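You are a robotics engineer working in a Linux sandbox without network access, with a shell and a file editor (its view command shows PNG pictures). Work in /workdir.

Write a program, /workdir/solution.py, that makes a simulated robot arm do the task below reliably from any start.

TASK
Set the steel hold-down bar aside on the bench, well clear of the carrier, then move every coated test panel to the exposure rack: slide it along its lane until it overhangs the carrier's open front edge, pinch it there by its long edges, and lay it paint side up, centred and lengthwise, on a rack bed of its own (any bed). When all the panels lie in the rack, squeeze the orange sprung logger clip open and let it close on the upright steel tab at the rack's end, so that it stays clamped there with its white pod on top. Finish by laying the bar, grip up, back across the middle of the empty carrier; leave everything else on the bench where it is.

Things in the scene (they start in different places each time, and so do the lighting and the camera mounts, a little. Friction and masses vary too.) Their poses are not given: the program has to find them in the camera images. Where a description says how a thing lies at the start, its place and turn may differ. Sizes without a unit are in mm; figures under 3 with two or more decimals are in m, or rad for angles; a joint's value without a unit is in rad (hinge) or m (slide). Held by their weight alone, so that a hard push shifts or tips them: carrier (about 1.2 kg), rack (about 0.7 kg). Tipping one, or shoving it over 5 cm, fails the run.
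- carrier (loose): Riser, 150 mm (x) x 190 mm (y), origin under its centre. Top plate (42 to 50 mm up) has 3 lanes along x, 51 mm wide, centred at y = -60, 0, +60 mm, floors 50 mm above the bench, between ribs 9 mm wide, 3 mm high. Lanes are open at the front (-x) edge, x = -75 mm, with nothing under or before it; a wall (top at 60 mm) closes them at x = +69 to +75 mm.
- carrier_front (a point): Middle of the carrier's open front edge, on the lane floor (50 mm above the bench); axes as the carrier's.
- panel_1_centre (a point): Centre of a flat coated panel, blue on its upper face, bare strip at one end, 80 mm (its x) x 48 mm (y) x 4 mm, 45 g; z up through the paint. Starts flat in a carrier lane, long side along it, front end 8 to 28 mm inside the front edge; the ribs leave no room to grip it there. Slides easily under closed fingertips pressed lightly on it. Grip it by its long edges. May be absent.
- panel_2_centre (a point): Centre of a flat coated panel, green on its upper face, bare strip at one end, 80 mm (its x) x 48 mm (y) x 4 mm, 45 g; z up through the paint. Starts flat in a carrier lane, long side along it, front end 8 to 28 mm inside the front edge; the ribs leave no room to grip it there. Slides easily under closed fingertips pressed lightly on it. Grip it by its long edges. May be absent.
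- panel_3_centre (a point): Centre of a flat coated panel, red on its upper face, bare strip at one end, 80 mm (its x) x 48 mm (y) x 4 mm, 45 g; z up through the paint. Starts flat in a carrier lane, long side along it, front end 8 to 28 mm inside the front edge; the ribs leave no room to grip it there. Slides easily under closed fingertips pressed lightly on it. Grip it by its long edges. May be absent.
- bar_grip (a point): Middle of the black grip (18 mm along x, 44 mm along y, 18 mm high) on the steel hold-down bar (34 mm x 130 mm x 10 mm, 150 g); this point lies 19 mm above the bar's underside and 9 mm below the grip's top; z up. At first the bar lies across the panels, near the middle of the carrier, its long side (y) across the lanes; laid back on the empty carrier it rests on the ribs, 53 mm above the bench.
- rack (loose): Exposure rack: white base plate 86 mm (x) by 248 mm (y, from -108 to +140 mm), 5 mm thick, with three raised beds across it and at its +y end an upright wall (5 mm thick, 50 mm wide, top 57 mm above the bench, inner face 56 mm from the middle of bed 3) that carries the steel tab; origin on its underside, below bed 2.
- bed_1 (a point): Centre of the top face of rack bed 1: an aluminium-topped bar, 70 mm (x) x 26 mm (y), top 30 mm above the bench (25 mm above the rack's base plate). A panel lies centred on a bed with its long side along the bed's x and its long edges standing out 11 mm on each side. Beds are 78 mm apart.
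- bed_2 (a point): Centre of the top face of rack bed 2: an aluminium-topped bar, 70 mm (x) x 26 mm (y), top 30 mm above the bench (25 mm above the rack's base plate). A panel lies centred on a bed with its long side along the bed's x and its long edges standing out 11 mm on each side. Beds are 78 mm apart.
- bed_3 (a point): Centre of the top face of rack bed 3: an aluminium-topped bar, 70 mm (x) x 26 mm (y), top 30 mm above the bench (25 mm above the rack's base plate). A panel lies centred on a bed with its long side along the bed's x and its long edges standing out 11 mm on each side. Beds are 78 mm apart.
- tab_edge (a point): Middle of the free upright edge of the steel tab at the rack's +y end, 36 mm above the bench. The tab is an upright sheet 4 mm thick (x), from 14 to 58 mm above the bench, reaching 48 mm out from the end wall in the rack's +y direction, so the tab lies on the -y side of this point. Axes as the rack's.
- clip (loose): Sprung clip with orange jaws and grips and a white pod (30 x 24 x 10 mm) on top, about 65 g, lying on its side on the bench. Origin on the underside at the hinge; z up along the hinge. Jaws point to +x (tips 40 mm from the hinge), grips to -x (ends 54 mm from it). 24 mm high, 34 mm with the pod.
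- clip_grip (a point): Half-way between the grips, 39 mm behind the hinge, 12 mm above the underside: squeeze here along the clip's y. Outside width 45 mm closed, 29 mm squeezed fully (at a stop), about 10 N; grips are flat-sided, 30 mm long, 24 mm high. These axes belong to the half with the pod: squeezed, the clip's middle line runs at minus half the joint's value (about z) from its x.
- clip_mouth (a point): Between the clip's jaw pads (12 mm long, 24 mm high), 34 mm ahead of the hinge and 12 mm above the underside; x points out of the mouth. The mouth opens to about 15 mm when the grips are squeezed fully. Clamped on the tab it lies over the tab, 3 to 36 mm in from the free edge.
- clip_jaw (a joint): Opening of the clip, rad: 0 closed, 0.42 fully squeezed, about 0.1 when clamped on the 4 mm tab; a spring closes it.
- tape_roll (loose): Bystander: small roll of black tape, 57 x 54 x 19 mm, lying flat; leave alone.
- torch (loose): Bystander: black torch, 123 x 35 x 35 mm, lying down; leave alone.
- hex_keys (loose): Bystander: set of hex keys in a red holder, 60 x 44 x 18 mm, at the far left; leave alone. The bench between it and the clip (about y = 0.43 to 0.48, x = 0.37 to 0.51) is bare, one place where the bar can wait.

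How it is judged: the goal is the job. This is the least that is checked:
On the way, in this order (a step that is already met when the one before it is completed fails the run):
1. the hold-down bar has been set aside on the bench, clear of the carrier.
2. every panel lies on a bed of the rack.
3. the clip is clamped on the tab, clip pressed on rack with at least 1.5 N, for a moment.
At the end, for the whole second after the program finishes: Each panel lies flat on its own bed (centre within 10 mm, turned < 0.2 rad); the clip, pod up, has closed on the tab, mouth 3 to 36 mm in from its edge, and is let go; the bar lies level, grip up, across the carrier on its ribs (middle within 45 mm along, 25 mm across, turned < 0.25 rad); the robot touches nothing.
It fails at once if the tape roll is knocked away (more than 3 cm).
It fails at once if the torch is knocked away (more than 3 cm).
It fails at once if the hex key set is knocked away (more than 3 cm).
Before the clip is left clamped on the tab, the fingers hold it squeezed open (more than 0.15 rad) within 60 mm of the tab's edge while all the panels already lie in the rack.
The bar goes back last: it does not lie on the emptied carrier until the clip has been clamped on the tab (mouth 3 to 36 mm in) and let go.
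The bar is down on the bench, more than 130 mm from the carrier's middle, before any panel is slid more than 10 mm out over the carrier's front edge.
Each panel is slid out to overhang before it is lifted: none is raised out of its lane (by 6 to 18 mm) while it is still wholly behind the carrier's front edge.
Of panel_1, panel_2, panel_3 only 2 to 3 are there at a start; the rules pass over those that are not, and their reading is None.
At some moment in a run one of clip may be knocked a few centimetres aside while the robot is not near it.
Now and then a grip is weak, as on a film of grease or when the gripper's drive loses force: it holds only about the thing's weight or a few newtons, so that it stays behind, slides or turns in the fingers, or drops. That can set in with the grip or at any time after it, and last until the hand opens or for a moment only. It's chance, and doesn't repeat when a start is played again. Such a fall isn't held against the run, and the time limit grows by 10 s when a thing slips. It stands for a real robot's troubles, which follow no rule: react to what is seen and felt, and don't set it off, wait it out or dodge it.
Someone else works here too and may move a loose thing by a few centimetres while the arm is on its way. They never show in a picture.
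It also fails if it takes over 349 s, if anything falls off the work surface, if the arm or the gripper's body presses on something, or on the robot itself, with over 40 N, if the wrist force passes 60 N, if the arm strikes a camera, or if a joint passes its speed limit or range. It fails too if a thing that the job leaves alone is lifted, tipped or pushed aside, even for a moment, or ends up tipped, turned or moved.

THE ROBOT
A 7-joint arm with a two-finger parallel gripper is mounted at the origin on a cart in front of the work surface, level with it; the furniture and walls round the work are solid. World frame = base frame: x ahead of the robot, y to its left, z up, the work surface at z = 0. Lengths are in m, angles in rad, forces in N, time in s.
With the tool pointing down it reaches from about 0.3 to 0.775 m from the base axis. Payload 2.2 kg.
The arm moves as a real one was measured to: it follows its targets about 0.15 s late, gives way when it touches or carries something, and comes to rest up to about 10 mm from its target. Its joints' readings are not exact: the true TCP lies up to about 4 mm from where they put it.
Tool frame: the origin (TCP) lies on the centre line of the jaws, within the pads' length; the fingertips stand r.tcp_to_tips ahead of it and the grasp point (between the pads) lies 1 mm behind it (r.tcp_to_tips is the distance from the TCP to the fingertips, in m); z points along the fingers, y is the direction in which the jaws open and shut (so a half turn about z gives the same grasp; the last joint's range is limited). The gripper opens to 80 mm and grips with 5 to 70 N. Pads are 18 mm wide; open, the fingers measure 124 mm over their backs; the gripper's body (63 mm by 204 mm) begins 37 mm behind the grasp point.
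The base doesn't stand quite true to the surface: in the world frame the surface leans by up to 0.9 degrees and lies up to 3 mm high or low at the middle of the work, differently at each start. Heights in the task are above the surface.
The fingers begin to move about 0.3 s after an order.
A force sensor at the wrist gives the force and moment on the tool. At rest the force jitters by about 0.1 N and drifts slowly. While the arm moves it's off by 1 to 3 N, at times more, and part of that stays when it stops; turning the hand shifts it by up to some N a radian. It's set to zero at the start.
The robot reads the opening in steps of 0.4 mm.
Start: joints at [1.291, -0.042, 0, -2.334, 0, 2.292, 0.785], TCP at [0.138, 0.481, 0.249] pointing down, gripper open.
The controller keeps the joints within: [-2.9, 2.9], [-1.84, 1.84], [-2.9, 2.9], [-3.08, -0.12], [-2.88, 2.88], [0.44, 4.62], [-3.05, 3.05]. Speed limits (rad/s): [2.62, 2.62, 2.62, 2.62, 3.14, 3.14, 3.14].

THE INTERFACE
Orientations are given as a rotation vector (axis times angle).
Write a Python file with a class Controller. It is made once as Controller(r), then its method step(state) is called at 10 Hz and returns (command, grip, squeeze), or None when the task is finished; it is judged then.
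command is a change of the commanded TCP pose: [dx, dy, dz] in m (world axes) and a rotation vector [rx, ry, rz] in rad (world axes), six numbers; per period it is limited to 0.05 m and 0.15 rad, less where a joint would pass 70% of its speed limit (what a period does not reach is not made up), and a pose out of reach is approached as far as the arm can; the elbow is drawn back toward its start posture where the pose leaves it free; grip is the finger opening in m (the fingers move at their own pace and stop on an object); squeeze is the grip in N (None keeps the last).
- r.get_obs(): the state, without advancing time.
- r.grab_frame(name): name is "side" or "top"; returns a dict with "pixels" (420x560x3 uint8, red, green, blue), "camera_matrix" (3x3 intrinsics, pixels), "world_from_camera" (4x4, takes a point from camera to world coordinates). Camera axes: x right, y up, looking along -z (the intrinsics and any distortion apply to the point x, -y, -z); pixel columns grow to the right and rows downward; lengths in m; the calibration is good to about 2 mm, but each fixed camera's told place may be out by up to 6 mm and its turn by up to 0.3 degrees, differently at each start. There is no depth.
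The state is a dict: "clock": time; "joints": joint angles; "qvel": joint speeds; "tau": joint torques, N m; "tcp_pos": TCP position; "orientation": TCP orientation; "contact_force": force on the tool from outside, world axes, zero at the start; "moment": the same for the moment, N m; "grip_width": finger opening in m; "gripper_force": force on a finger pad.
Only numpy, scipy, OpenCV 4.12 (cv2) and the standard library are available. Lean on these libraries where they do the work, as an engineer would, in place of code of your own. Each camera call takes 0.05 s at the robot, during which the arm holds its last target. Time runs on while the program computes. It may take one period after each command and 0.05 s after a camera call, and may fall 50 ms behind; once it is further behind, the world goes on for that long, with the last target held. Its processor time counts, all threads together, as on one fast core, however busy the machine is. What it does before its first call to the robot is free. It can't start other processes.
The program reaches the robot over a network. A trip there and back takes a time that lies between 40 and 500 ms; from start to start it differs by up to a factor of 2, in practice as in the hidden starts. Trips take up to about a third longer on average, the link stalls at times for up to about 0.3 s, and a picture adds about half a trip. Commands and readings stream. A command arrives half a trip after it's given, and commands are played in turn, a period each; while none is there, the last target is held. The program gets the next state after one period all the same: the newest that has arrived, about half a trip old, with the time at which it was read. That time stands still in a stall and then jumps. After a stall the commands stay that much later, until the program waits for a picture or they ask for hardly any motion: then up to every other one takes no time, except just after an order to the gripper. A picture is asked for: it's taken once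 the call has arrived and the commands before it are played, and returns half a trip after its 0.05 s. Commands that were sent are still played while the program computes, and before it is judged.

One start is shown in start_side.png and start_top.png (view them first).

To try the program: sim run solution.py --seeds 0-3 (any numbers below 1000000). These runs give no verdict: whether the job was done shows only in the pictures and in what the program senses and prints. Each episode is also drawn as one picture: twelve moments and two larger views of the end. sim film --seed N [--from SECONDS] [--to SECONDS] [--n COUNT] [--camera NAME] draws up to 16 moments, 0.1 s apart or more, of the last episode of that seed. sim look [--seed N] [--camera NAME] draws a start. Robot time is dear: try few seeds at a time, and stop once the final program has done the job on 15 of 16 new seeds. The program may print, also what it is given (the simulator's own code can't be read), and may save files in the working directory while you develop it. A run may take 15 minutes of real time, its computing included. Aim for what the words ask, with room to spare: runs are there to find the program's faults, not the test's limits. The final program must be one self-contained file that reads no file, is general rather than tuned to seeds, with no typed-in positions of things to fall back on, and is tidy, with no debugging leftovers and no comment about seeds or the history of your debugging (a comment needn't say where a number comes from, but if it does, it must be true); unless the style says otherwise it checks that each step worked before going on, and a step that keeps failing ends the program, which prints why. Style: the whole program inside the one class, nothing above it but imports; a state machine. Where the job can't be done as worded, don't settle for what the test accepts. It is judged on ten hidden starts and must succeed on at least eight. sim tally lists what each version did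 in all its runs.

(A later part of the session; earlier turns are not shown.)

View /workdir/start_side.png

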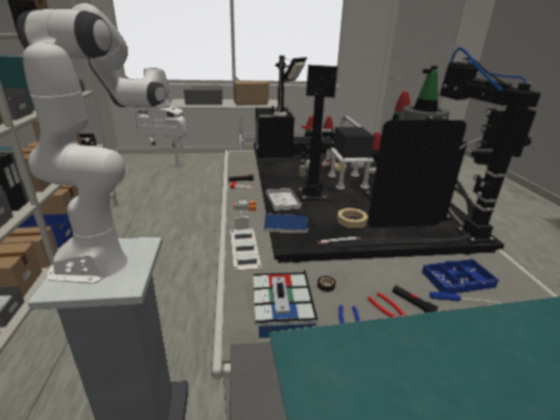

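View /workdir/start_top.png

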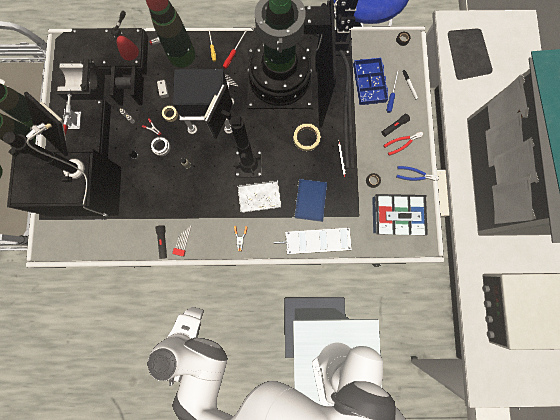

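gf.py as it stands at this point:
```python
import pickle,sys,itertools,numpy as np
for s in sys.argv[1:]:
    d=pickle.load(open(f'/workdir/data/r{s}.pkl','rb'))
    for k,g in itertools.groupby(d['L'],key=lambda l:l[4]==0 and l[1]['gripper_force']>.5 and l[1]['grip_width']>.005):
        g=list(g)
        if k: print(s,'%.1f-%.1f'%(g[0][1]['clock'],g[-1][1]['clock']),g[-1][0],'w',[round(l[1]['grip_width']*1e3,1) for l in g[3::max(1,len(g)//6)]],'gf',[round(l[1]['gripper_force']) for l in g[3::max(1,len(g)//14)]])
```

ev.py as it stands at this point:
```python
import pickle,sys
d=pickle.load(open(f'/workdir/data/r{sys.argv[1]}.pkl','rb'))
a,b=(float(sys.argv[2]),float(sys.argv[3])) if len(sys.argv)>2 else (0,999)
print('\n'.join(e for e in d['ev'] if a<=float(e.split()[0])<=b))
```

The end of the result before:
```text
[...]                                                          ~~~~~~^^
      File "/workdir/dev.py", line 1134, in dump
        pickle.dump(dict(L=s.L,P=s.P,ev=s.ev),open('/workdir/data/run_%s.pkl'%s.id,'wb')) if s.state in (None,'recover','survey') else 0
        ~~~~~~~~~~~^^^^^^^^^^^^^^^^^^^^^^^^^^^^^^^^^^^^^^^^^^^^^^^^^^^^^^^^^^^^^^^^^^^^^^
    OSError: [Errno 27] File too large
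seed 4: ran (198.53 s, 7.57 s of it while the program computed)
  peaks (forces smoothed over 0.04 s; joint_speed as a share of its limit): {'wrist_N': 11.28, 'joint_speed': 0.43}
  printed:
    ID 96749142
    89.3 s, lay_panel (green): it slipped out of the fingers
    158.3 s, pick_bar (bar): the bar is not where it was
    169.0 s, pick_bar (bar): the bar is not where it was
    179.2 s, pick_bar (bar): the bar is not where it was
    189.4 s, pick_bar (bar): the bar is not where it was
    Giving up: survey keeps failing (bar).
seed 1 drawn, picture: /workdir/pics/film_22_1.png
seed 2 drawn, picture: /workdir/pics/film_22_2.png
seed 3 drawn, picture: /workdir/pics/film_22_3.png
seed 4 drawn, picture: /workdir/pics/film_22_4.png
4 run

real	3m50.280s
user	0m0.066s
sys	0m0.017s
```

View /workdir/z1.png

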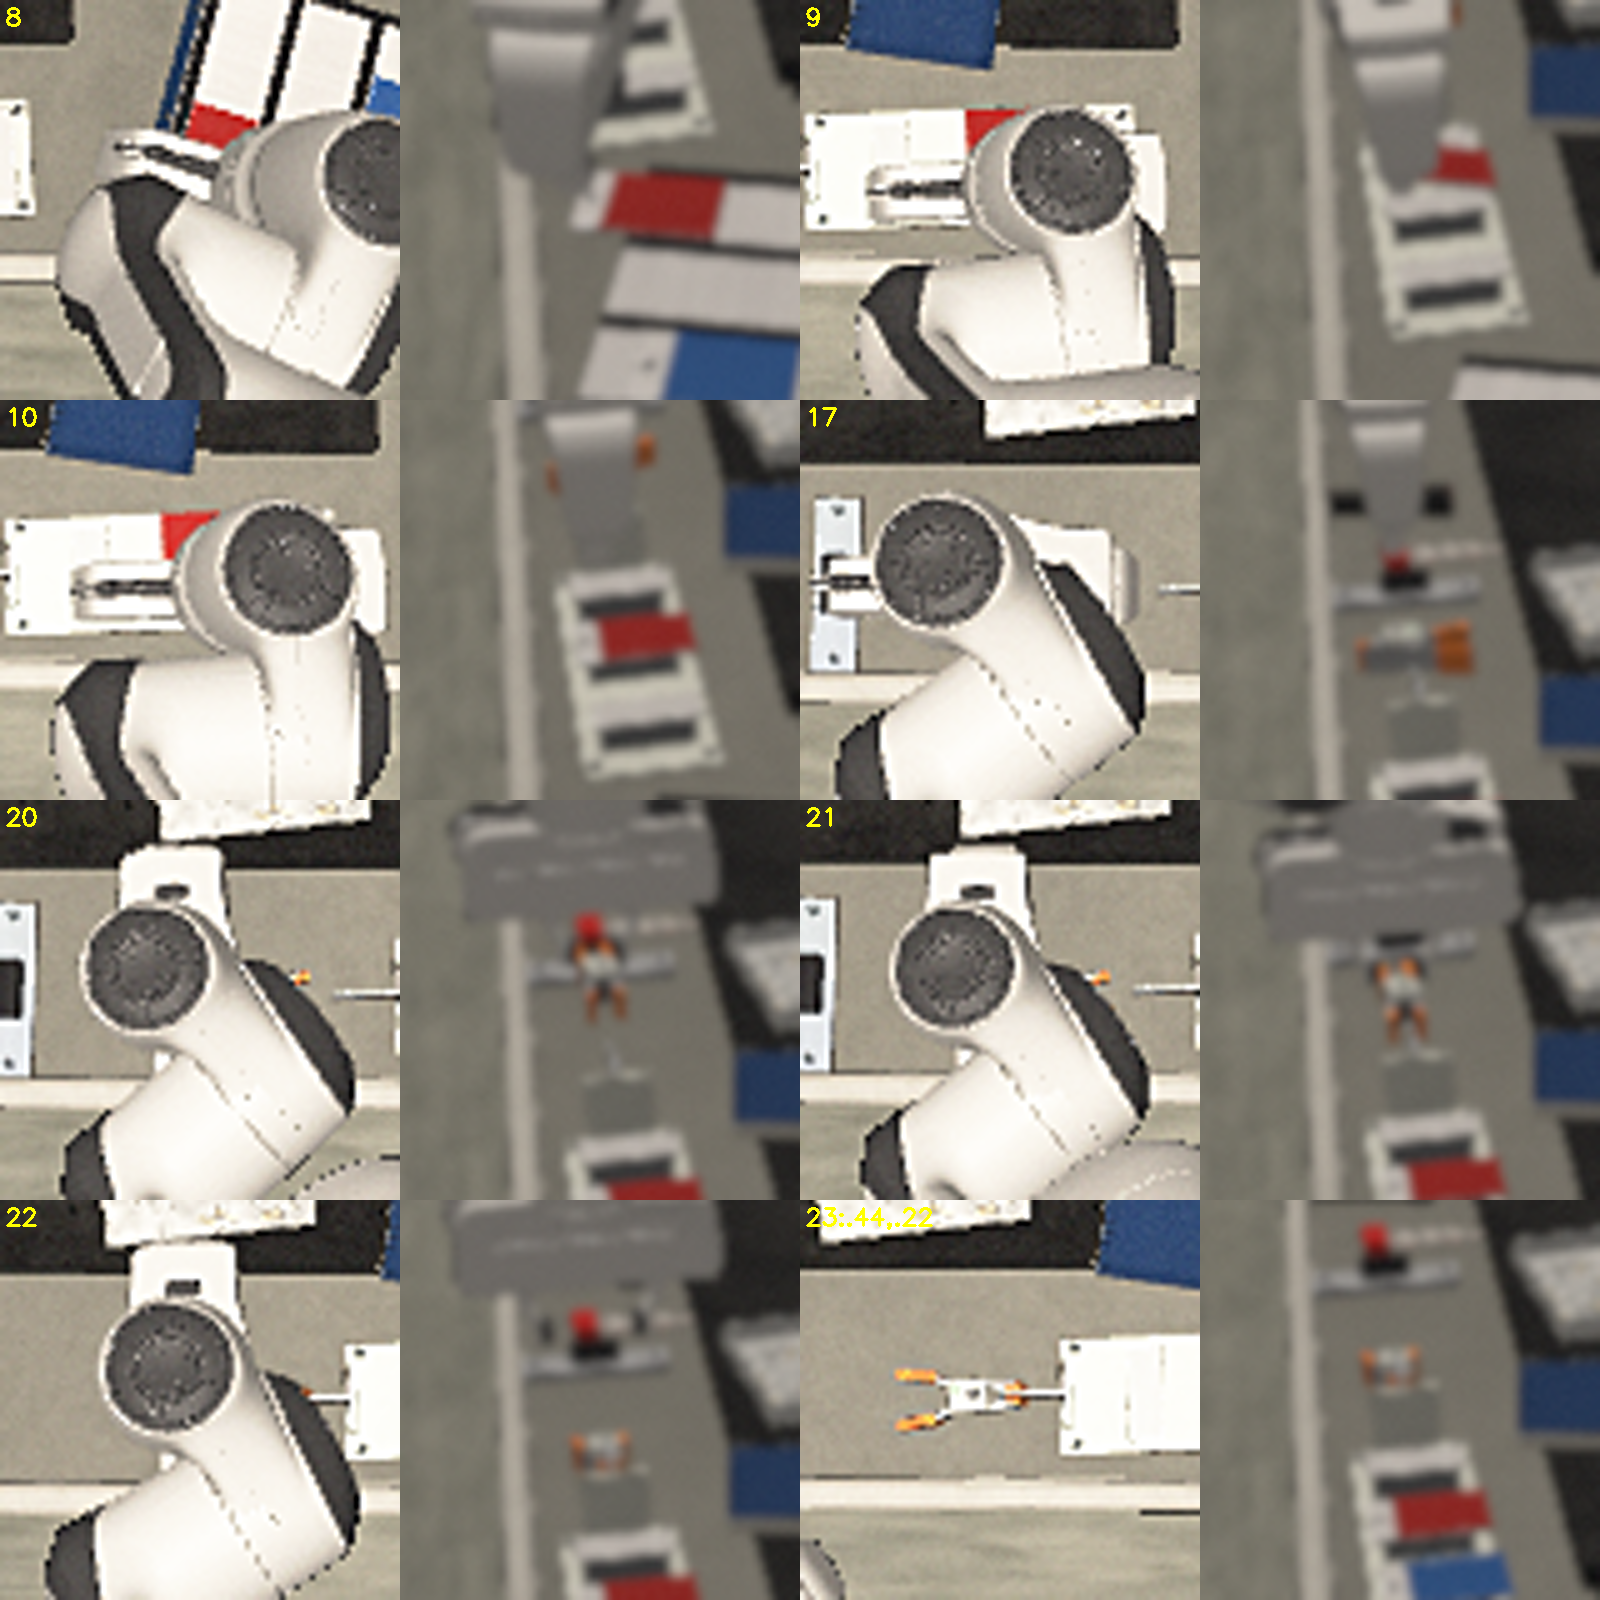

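```bash
cd /workdir; ls -la data/r*; python3 gf.py 1 2 4; python3 ev.py 1 125 250 | grep -v 'track \(carrier\|red\|green\|blue\)'; python3 ev.py 2 95 166| grep -v 'track \(carrier\|red\)'; python3 ev.py 4 80 159 | grep -v 'track \(carrier\|red\)'
```

View /workdir/pics/film_22_3.png

```text
-rw-r--r-- 1 agent agent 39265644 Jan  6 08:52 data/r0.pkl
-rw-r--r-- 1 agent agent 59441684 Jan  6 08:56 data/r1.pkl
-rw-r--r-- 1 agent agent 57764063 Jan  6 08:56 data/r2.pkl
-rw-r--r-- 1 agent agent 67108864 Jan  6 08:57 data/r3.pkl
-rw-r--r-- 1 agent agent 53468335 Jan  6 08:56 data/r4.pkl
1 24.0-34.1 park_bar w [17.8, 17.8, 17.8, 17.8, 17.8, 17.8] gf [45, 45, 45, 45, 45, 45, 45, 45, 45, 45, 45, 45, 45, 45, 45]
1 61.2-67.9 lay_panel w [47.2, 47.2, 47.2, 47.2, 47.2, 47.2] gf [40, 40, 40, 40, 40, 40, 40, 40, 40, 40, 40, 40, 40, 40, 40]
1 88.7-96.1 lay_panel w [47.2, 47.2, 47.2, 47.2, 47.2, 47.2, 47.2] gf [40, 40, 40, 40, 40, 40, 40, 40, 40, 40, 40, 40, 40, 40, 40, 40]
1 117.2-124.0 lay_panel w [47.2, 47.2, 47.2, 47.2, 47.2, 47.2] gf [40, 40, 40, 40, 40, 40, 40, 40, 40, 40, 40, 40, 40, 40, 40]
1 167.7-182.1 clamp_clip w [27.2, 27.2, 27.2, 27.2, 27.2, 27.2] gf [28, 28, 28, 28, 28, 28, 28, 28, 28, 28, 28, 28, 28, 28]
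2 22.7-32.7 park_bar w [17.8, 17.8, 17.8, 17.8, 17.8, 17.8, 17.8] gf [45, 45, 45, 45, 45, 45, 45, 45, 45, 45, 45, 45, 45, 45]
2 58.2-65.8 lay_panel w [47.2, 47.2, 47.2, 47.2, 47.2, 47.2] gf [40, 40, 40, 40, 40, 40, 40, 40, 40, 40, 40, 40, 40, 40]
2 85.8-94.3 lay_panel w [47.2, 47.2, 47.2, 47.2, 47.2, 47.2] gf [40, 40, 40, 40, 40, 40, 40, 40, 40, 40, 40, 40, 40, 40, 40, 40]
2 104.1-120.6 recover w [47.2, 47.2, 47.2, 47.2, 47.2, 47.2] gf [40, 40, 40, 40, 40, 40, 40, 40, 40, 40, 40, 40, 40, 40, 40]
2 141.8-155.3 clamp_clip w [27.2, 27.2, 27.2, 27.2, 27.2, 27.2] gf [28, 28, 28, 28, 28, 28, 28, 28, 28, 28, 28, 28, 28, 28, 28]
4 23.6-33.6 park_bar w [17.8, 17.8, 17.8, 17.8, 17.8, 17.8, 17.8] gf [45, 45, 45, 45, 45, 45, 45, 45, 45, 45, 45, 45, 45, 45]
4 59.9-66.7 lay_panel w [48.0, 47.2, 47.2, 47.2, 47.2, 47.2] gf [6, 6, 6, 40, 40, 40, 40, 40, 40, 40, 40, 40, 40, 40, 40]
4 87.6-89.2 lay_panel w [47.6, 47.6, 47.6, 47.6, 47.6, 47.6, 47.6] gf [12, 12, 12, 12, 12, 12, 12, 12, 12, 12, 12, 12, 12, 12]
4 108.5-115.7 lay_panel w [47.2, 47.2, 47.2, 47.2, 47.2, 47.2, 47.2] gf [40, 40, 40, 40, 40, 40, 40, 40, 40, 40, 40, 40, 40, 40, 40, 40]
4 136.1-147.9 clamp_clip w [27.2, 27.2, 27.2, 27.2, 27.2, 27.2] gf [28, 28, 28, 28, 28, 28, 28, 28, 28, 28, 28, 28, 28, 28, 28]
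126.2 -> survey blue
127.6 pic 19
127.6    track rack True 0.64 top0.8 [-0.2  0.8  0.5] 
127.6    track clip True 0.96 top1.0 [-0.   0.1 -1.2] 
127.6    track bar True 0.88 top1.0 [-0.1  0.2  2.8] 
127.6 -> pick_clip clip
132.8 pic 20
132.8    track clip True 1.00 top0.0 [0. 0. 0.] 
138.6    touch err 0.9 [-2.8 -0.4  5.9]
141.8 pic 21
141.8    track clip True 0.80 top0.0 [   6.    -0.4 -119.4] 
145.0 -> recover clip
150.7 pic 22
150.7    track rack True 0.83 top1.0 [  1.1  -0.3 -38.3] 
150.7    FIND clip True [0.406 0.204 0.    0.    0.    3.229]
150.7 -> survey clip
152.6 pic 23
152.6    track rack True 0.87 top1.0 [ 0.  -0.  -0.4] 
152.6    track clip True 0.95 top1.0 [ 0. -0.  2.] 
152.6    track bar True 0.91 top1.0 [ 0.1 -0.2 -2.3] 
152.6 -> pick_clip clip
156.9 pic 24
156.9    track clip True 0.99 top0.0 [0. 0. 0.] 
160.4    touch err 0.2 [-2.7 -0.3  5.6]
163.4 pic 25
163.4    track clip True 0.86 top0.0 [0. 0. 0.] 
168.7 -> clamp_clip clip
173.6 pic 26
173.6    track rack True 0.86 top1.0 [ 0.  -0.1 -2.5] 
177.0 pic 27
177.0    track rack True 0.86 top1.0 [ 0.  -0.1 -0.2] 
177.0    clip_offset -0.0019036482801476529
184.4 -> survey clip
185.6 pic 28
185.6    track rack True 0.80 top0.9 [-0.  -0.1  0.8] 
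185.6    track clip True 0.67 top0.3 [ -4.9 -35.9 -47.6] ('rack-local', array([ -5.2, 174.1,  31. ]))
185.6    track bar True 0.87 top1.0 [-0.1 -0.   0.6] 
185.6 -> pick_clip clip
190.1 pic 29
190.1    track clip True 0.69 top0.0 [0. 0. 0.] ('rack-local', array([ -5.2, 174.1,  31. ]))
193.8    touch err -7.5 [-3.3  0.   6.2]
199.3 pic 30
199.3    track clip True 0.64 top0.0 [0. 0. 0.] ('rack-local', array([ -5.2, 174.1,  31. ]))
205.2 -> recover clip
210.4 pic 31
210.4    track rack True 0.87 top1.0 [-0.1 -0.2 -4.2] 
210.4    FIND clip True [0.455 0.17  0.005 0.    0.    4.811]
210.4 -> survey clip
212.4 pic 32
212.4    track rack True 0.87 top1.0 [ 0.   0.  -0.9] 
212.4    track clip True 0.91 top1.0 [-0.  -0.1 -1.1] 
212.4    track bar True 0.91 top1.0 [0.1 0.  1.3] 
212.4 -> pick_clip clip
216.8 pic 33
216.8    track clip True 0.67 top0.0 [0. 0. 0.] 
219.9    touch err 3.4 [-2.9  0.   3.3]
220.5 -> shift_clip clip
221.8 pic 34
221.8    track clip False 0.49 top0.0 [0. 0. 0.] 
221.8 -> recover clip
227.3 pic 35
227.3    track rack True 0.87 top1.0 [ 0.   0.  -1.1] 
227.3    FIND clip True [0.455 0.169 0.005 0.    0.    4.794]
227.3 -> survey clip
229.7 pic 36
229.7    track rack True 0.87 top1.0 [-0.   0.  -0.1] 
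229.7    track clip True 0.92 top1.0 [-0.  -0.1  0.9] 
229.7    track bar True 0.91 top1.0 [ 0. -0. -2.] 
229.7 -> pick_clip clip
234.2 pic 37
234.2    track clip True 0.70 top0.0 [0. 0. 0.] 
237.4    touch err 1.0 [-3.  -0.4  3.4]
238.0 -> shift_clip clip
239.4 pic 38
239.4    track clip False 0.47 top0.0 [0. 0. 0.] 
239.4 -> recover clip
245.9 pic 39
245.9    track rack True 0.87 top1.0 [-0.   0.  -0.1] 
245.9    FIND clip True [0.456 0.171 0.    0.    0.    4.79 ]
245.9 -> survey clip
247.8 pic 40
247.8    track rack True 0.87 top1.0 [ 0.  0. -0.] 
247.8    track clip True 0.92 top1.0 [-0.1 -0.  -3. ] 
247.8    track bar True 0.91 top1.0 [ 0.  -0.   0.6] 
247.8 -> None clip
96.5 -> survey green
97.5 pic 15
97.5    track rack True 0.74 top0.5 [0. 0. 0.] 
97.5    track clip True 0.96 top1.0 [-0.  -0.   2.8] 
97.5    track bar True 0.94 top1.0 [ 0.  -0.  -1.7] 
97.5    track green True 0.85 top0.0 [ -5.3   1.8 -67.3] ('rack-local', array([ -7.4, -76. ,  30. ]))
97.5 -> pick_panel green
100.5 pic 16
100.5    track green True 0.73 top0.0 [-0.1 -0.7 11.2] ('rack-local', array([ -7.5, -76.7,  30. ]))
105.1 -> lay_panel green
106.3 pic 17
106.3    track rack True 0.85 top0.5 [0. 0. 0.] 
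107.4 -> recover green
108.4 -> lay_panel green
109.6 pic 18
109.6    track rack True 0.85 top0.5 [0. 0. 0.] 
113.9 -> recover green
114.9 -> lay_panel green
116.0 pic 19
116.0    track rack True 0.85 top0.5 [0. 0. 0.] 
119.4 -> recover green
127.3 pic 20
127.3    track rack True 0.86 top1.0 [-0.1 -0.1  1.1] 
127.3    FIND green True [ 0.498 -0.045  0.03   0.     0.     0.068]
127.3 -> survey green
129.0 pic 21
129.0    track rack True 0.86 top1.0 [-0.  -0.3 -1.2] 
129.0    track clip True 0.96 top1.0 [-0.1 -0.1 -0.5] 
129.0    track bar True 0.94 top1.0 [-0.2  0.1 -0.3] 
129.0    track green True 0.93 top1.0 [ 0.   0.1 -1. ] ('rack-local', array([  2.9, -77. ,  30. ]))
129.0 -> pick_clip clip
132.7 pic 22
132.7    track clip True 0.95 top0.0 [0. 0. 0.] 
136.2    touch err -0.6 [-1.8 -0.8  5.1]
138.5 pic 23
138.5    track clip True 0.90 top0.0 [0. 0. 0.] 
142.8 -> clamp_clip clip
146.3 pic 24
146.3    track rack True 0.84 top0.9 [-0.  -0.2  4.3] 
150.8 pic 25
150.8    track rack True 0.85 top0.9 [ 0.  -0.   0.4] 
150.8    clip_offset -0.0020243531299374874
157.6 -> survey clip
158.5 pic 26
158.5    track rack True 0.86 top0.8 [ 0.  -0.1 -0.6] 
158.5    track clip False 0.41 top0.0 [0. 0. 0.] ('rack-local', array([  1.6, 209. ,  31.1]))
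158.5    track bar True 0.94 top1.0 [-0.   0.  -0.2] 
158.5    track green True 0.92 top1.0 [ 0.1 -0.1  3.1] ('rack-local', array([  2.7, -76.7,  30. ]))
161.3 pic 27
161.3    track rack True 0.86 top1.0 [ 0.  -0.  -0.6] 
161.3    track clip True 0.95 top1.0 [-4.6  4.7 -5.7] ('rack-local', array([ -2.9, 213.9,  31.1]))
161.3    track bar True 0.94 top1.0 [ 0.1 -0.   1.5] 
161.3    track green True 0.93 top1.0 [ 0.  0. -2.] ('rack-local', array([  2.7, -76.7,  30. ]))
161.3 -> pick_bar bar
165.2 pic 28
165.2    track bar False 0.44 top0.1 [0. 0. 0.] 
165.2 -> recover bar
81.5 -> pick_panel green
83.3 pic 13
83.3    track green True 0.88 top0.1 [ -0.7  -0.3 -14.1] overhang 30.5
88.5 -> lay_panel green
89.3 -> recover green
95.9 pic 14
95.9    track rack True 0.91 top1.0 [ 0.1 -0.   0.8] 
95.9    FIND green True [ 0.426 -0.141  0.     0.     0.     6.093]
95.9 -> survey green
98.6 pic 15
98.6    track rack True 0.91 top1.0 [-0.  -0.1 -0.2] 
98.6    track clip True 0.96 top1.0 [-0.1  0.  -1.9] 
98.6    track bar True 0.90 top1.0 [-0.1  0.1 -0.6] 
98.6    track green True 0.99 top1.0 [0.  0.  1.8] overhang 91.9
98.6 -> pick_panel green
104.8 pic 16
104.8    track green True 0.67 top0.0 [ 0.   3.5 66.5] overhang 92.8
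109.5 -> lay_panel green
111.9 pic 17
111.9    track rack True 0.87 top0.5 [0. 0. 0.] 
115.8    touch err -0.4 [-1.   1.5  5.5]
117.8 -> survey green
119.1 pic 18
119.1    track rack True 0.76 top0.5 [0. 0. 0.] 
119.1    track clip True 0.96 top1.0 [ 0.1 -0.1  1.6] 
119.1    track bar True 0.90 top1.0 [ 0.2 -0.1 -0.8] 
119.1    track green True 0.83 top0.0 [  0.4   0.4 -55.6] ('rack-local', array([  1.4, -77.6,  30. ]))
119.1 -> pick_clip clip
123.8 pic 19
123.8    track clip True 0.94 top0.0 [0. 0. 0.] 
127.3    touch err -0.3 [-0.9  0.4  5.3]
132.2 pic 20
132.2    track clip True 0.88 top0.0 [0. 0. 0.] 
137.1 -> clamp_clip clip
140.1 pic 21
140.1    track rack True 0.86 top0.9 [ 0.1 -0.3  1.9] 
143.4 pic 22
143.4    track rack True 0.87 top0.9 [-0.  -0.   0.2] 
143.4    clip_offset -0.0011258548081759176
150.2 -> survey clip
151.4 pic 23
151.4    track rack True 0.87 top0.8 [-0.2  0.1  2.9] 
151.4    track clip False 0.30 top0.0 [0. 0. 0.] ('rack-local', array([  1.8, 208.8,  31.1]))
151.4    track bar True 0.90 top1.0 [-0.1  0.1  0.9] 
151.4    track green True 0.98 top1.0 [-0.1 -0.7  0.9] ('rack-local', array([  1. , -78.1,  30. ]))
154.2 pic 24
154.2    track rack True 0.87 top1.0 [ 0.2 -0.1 -0.2] 
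154.2    track clip True 0.92 top1.0 [-1.9 -0.6 12.4] ('rack-local', array([ -0.3, 208. ,  31.1]))
154.2    track bar True 0.90 top1.0 [-0.  -0.  -2.9] 
154.2    track green True 0.99 top1.0 [ 0.1 -0.1 -2. ] ('rack-local', array([  1. , -78.1,  30. ]))
154.2 -> pick_bar bar
158.6 pic 25
158.6    track bar False 0.41 top0.1 [0. 0. 0.] 
158.6 -> recover bar
```

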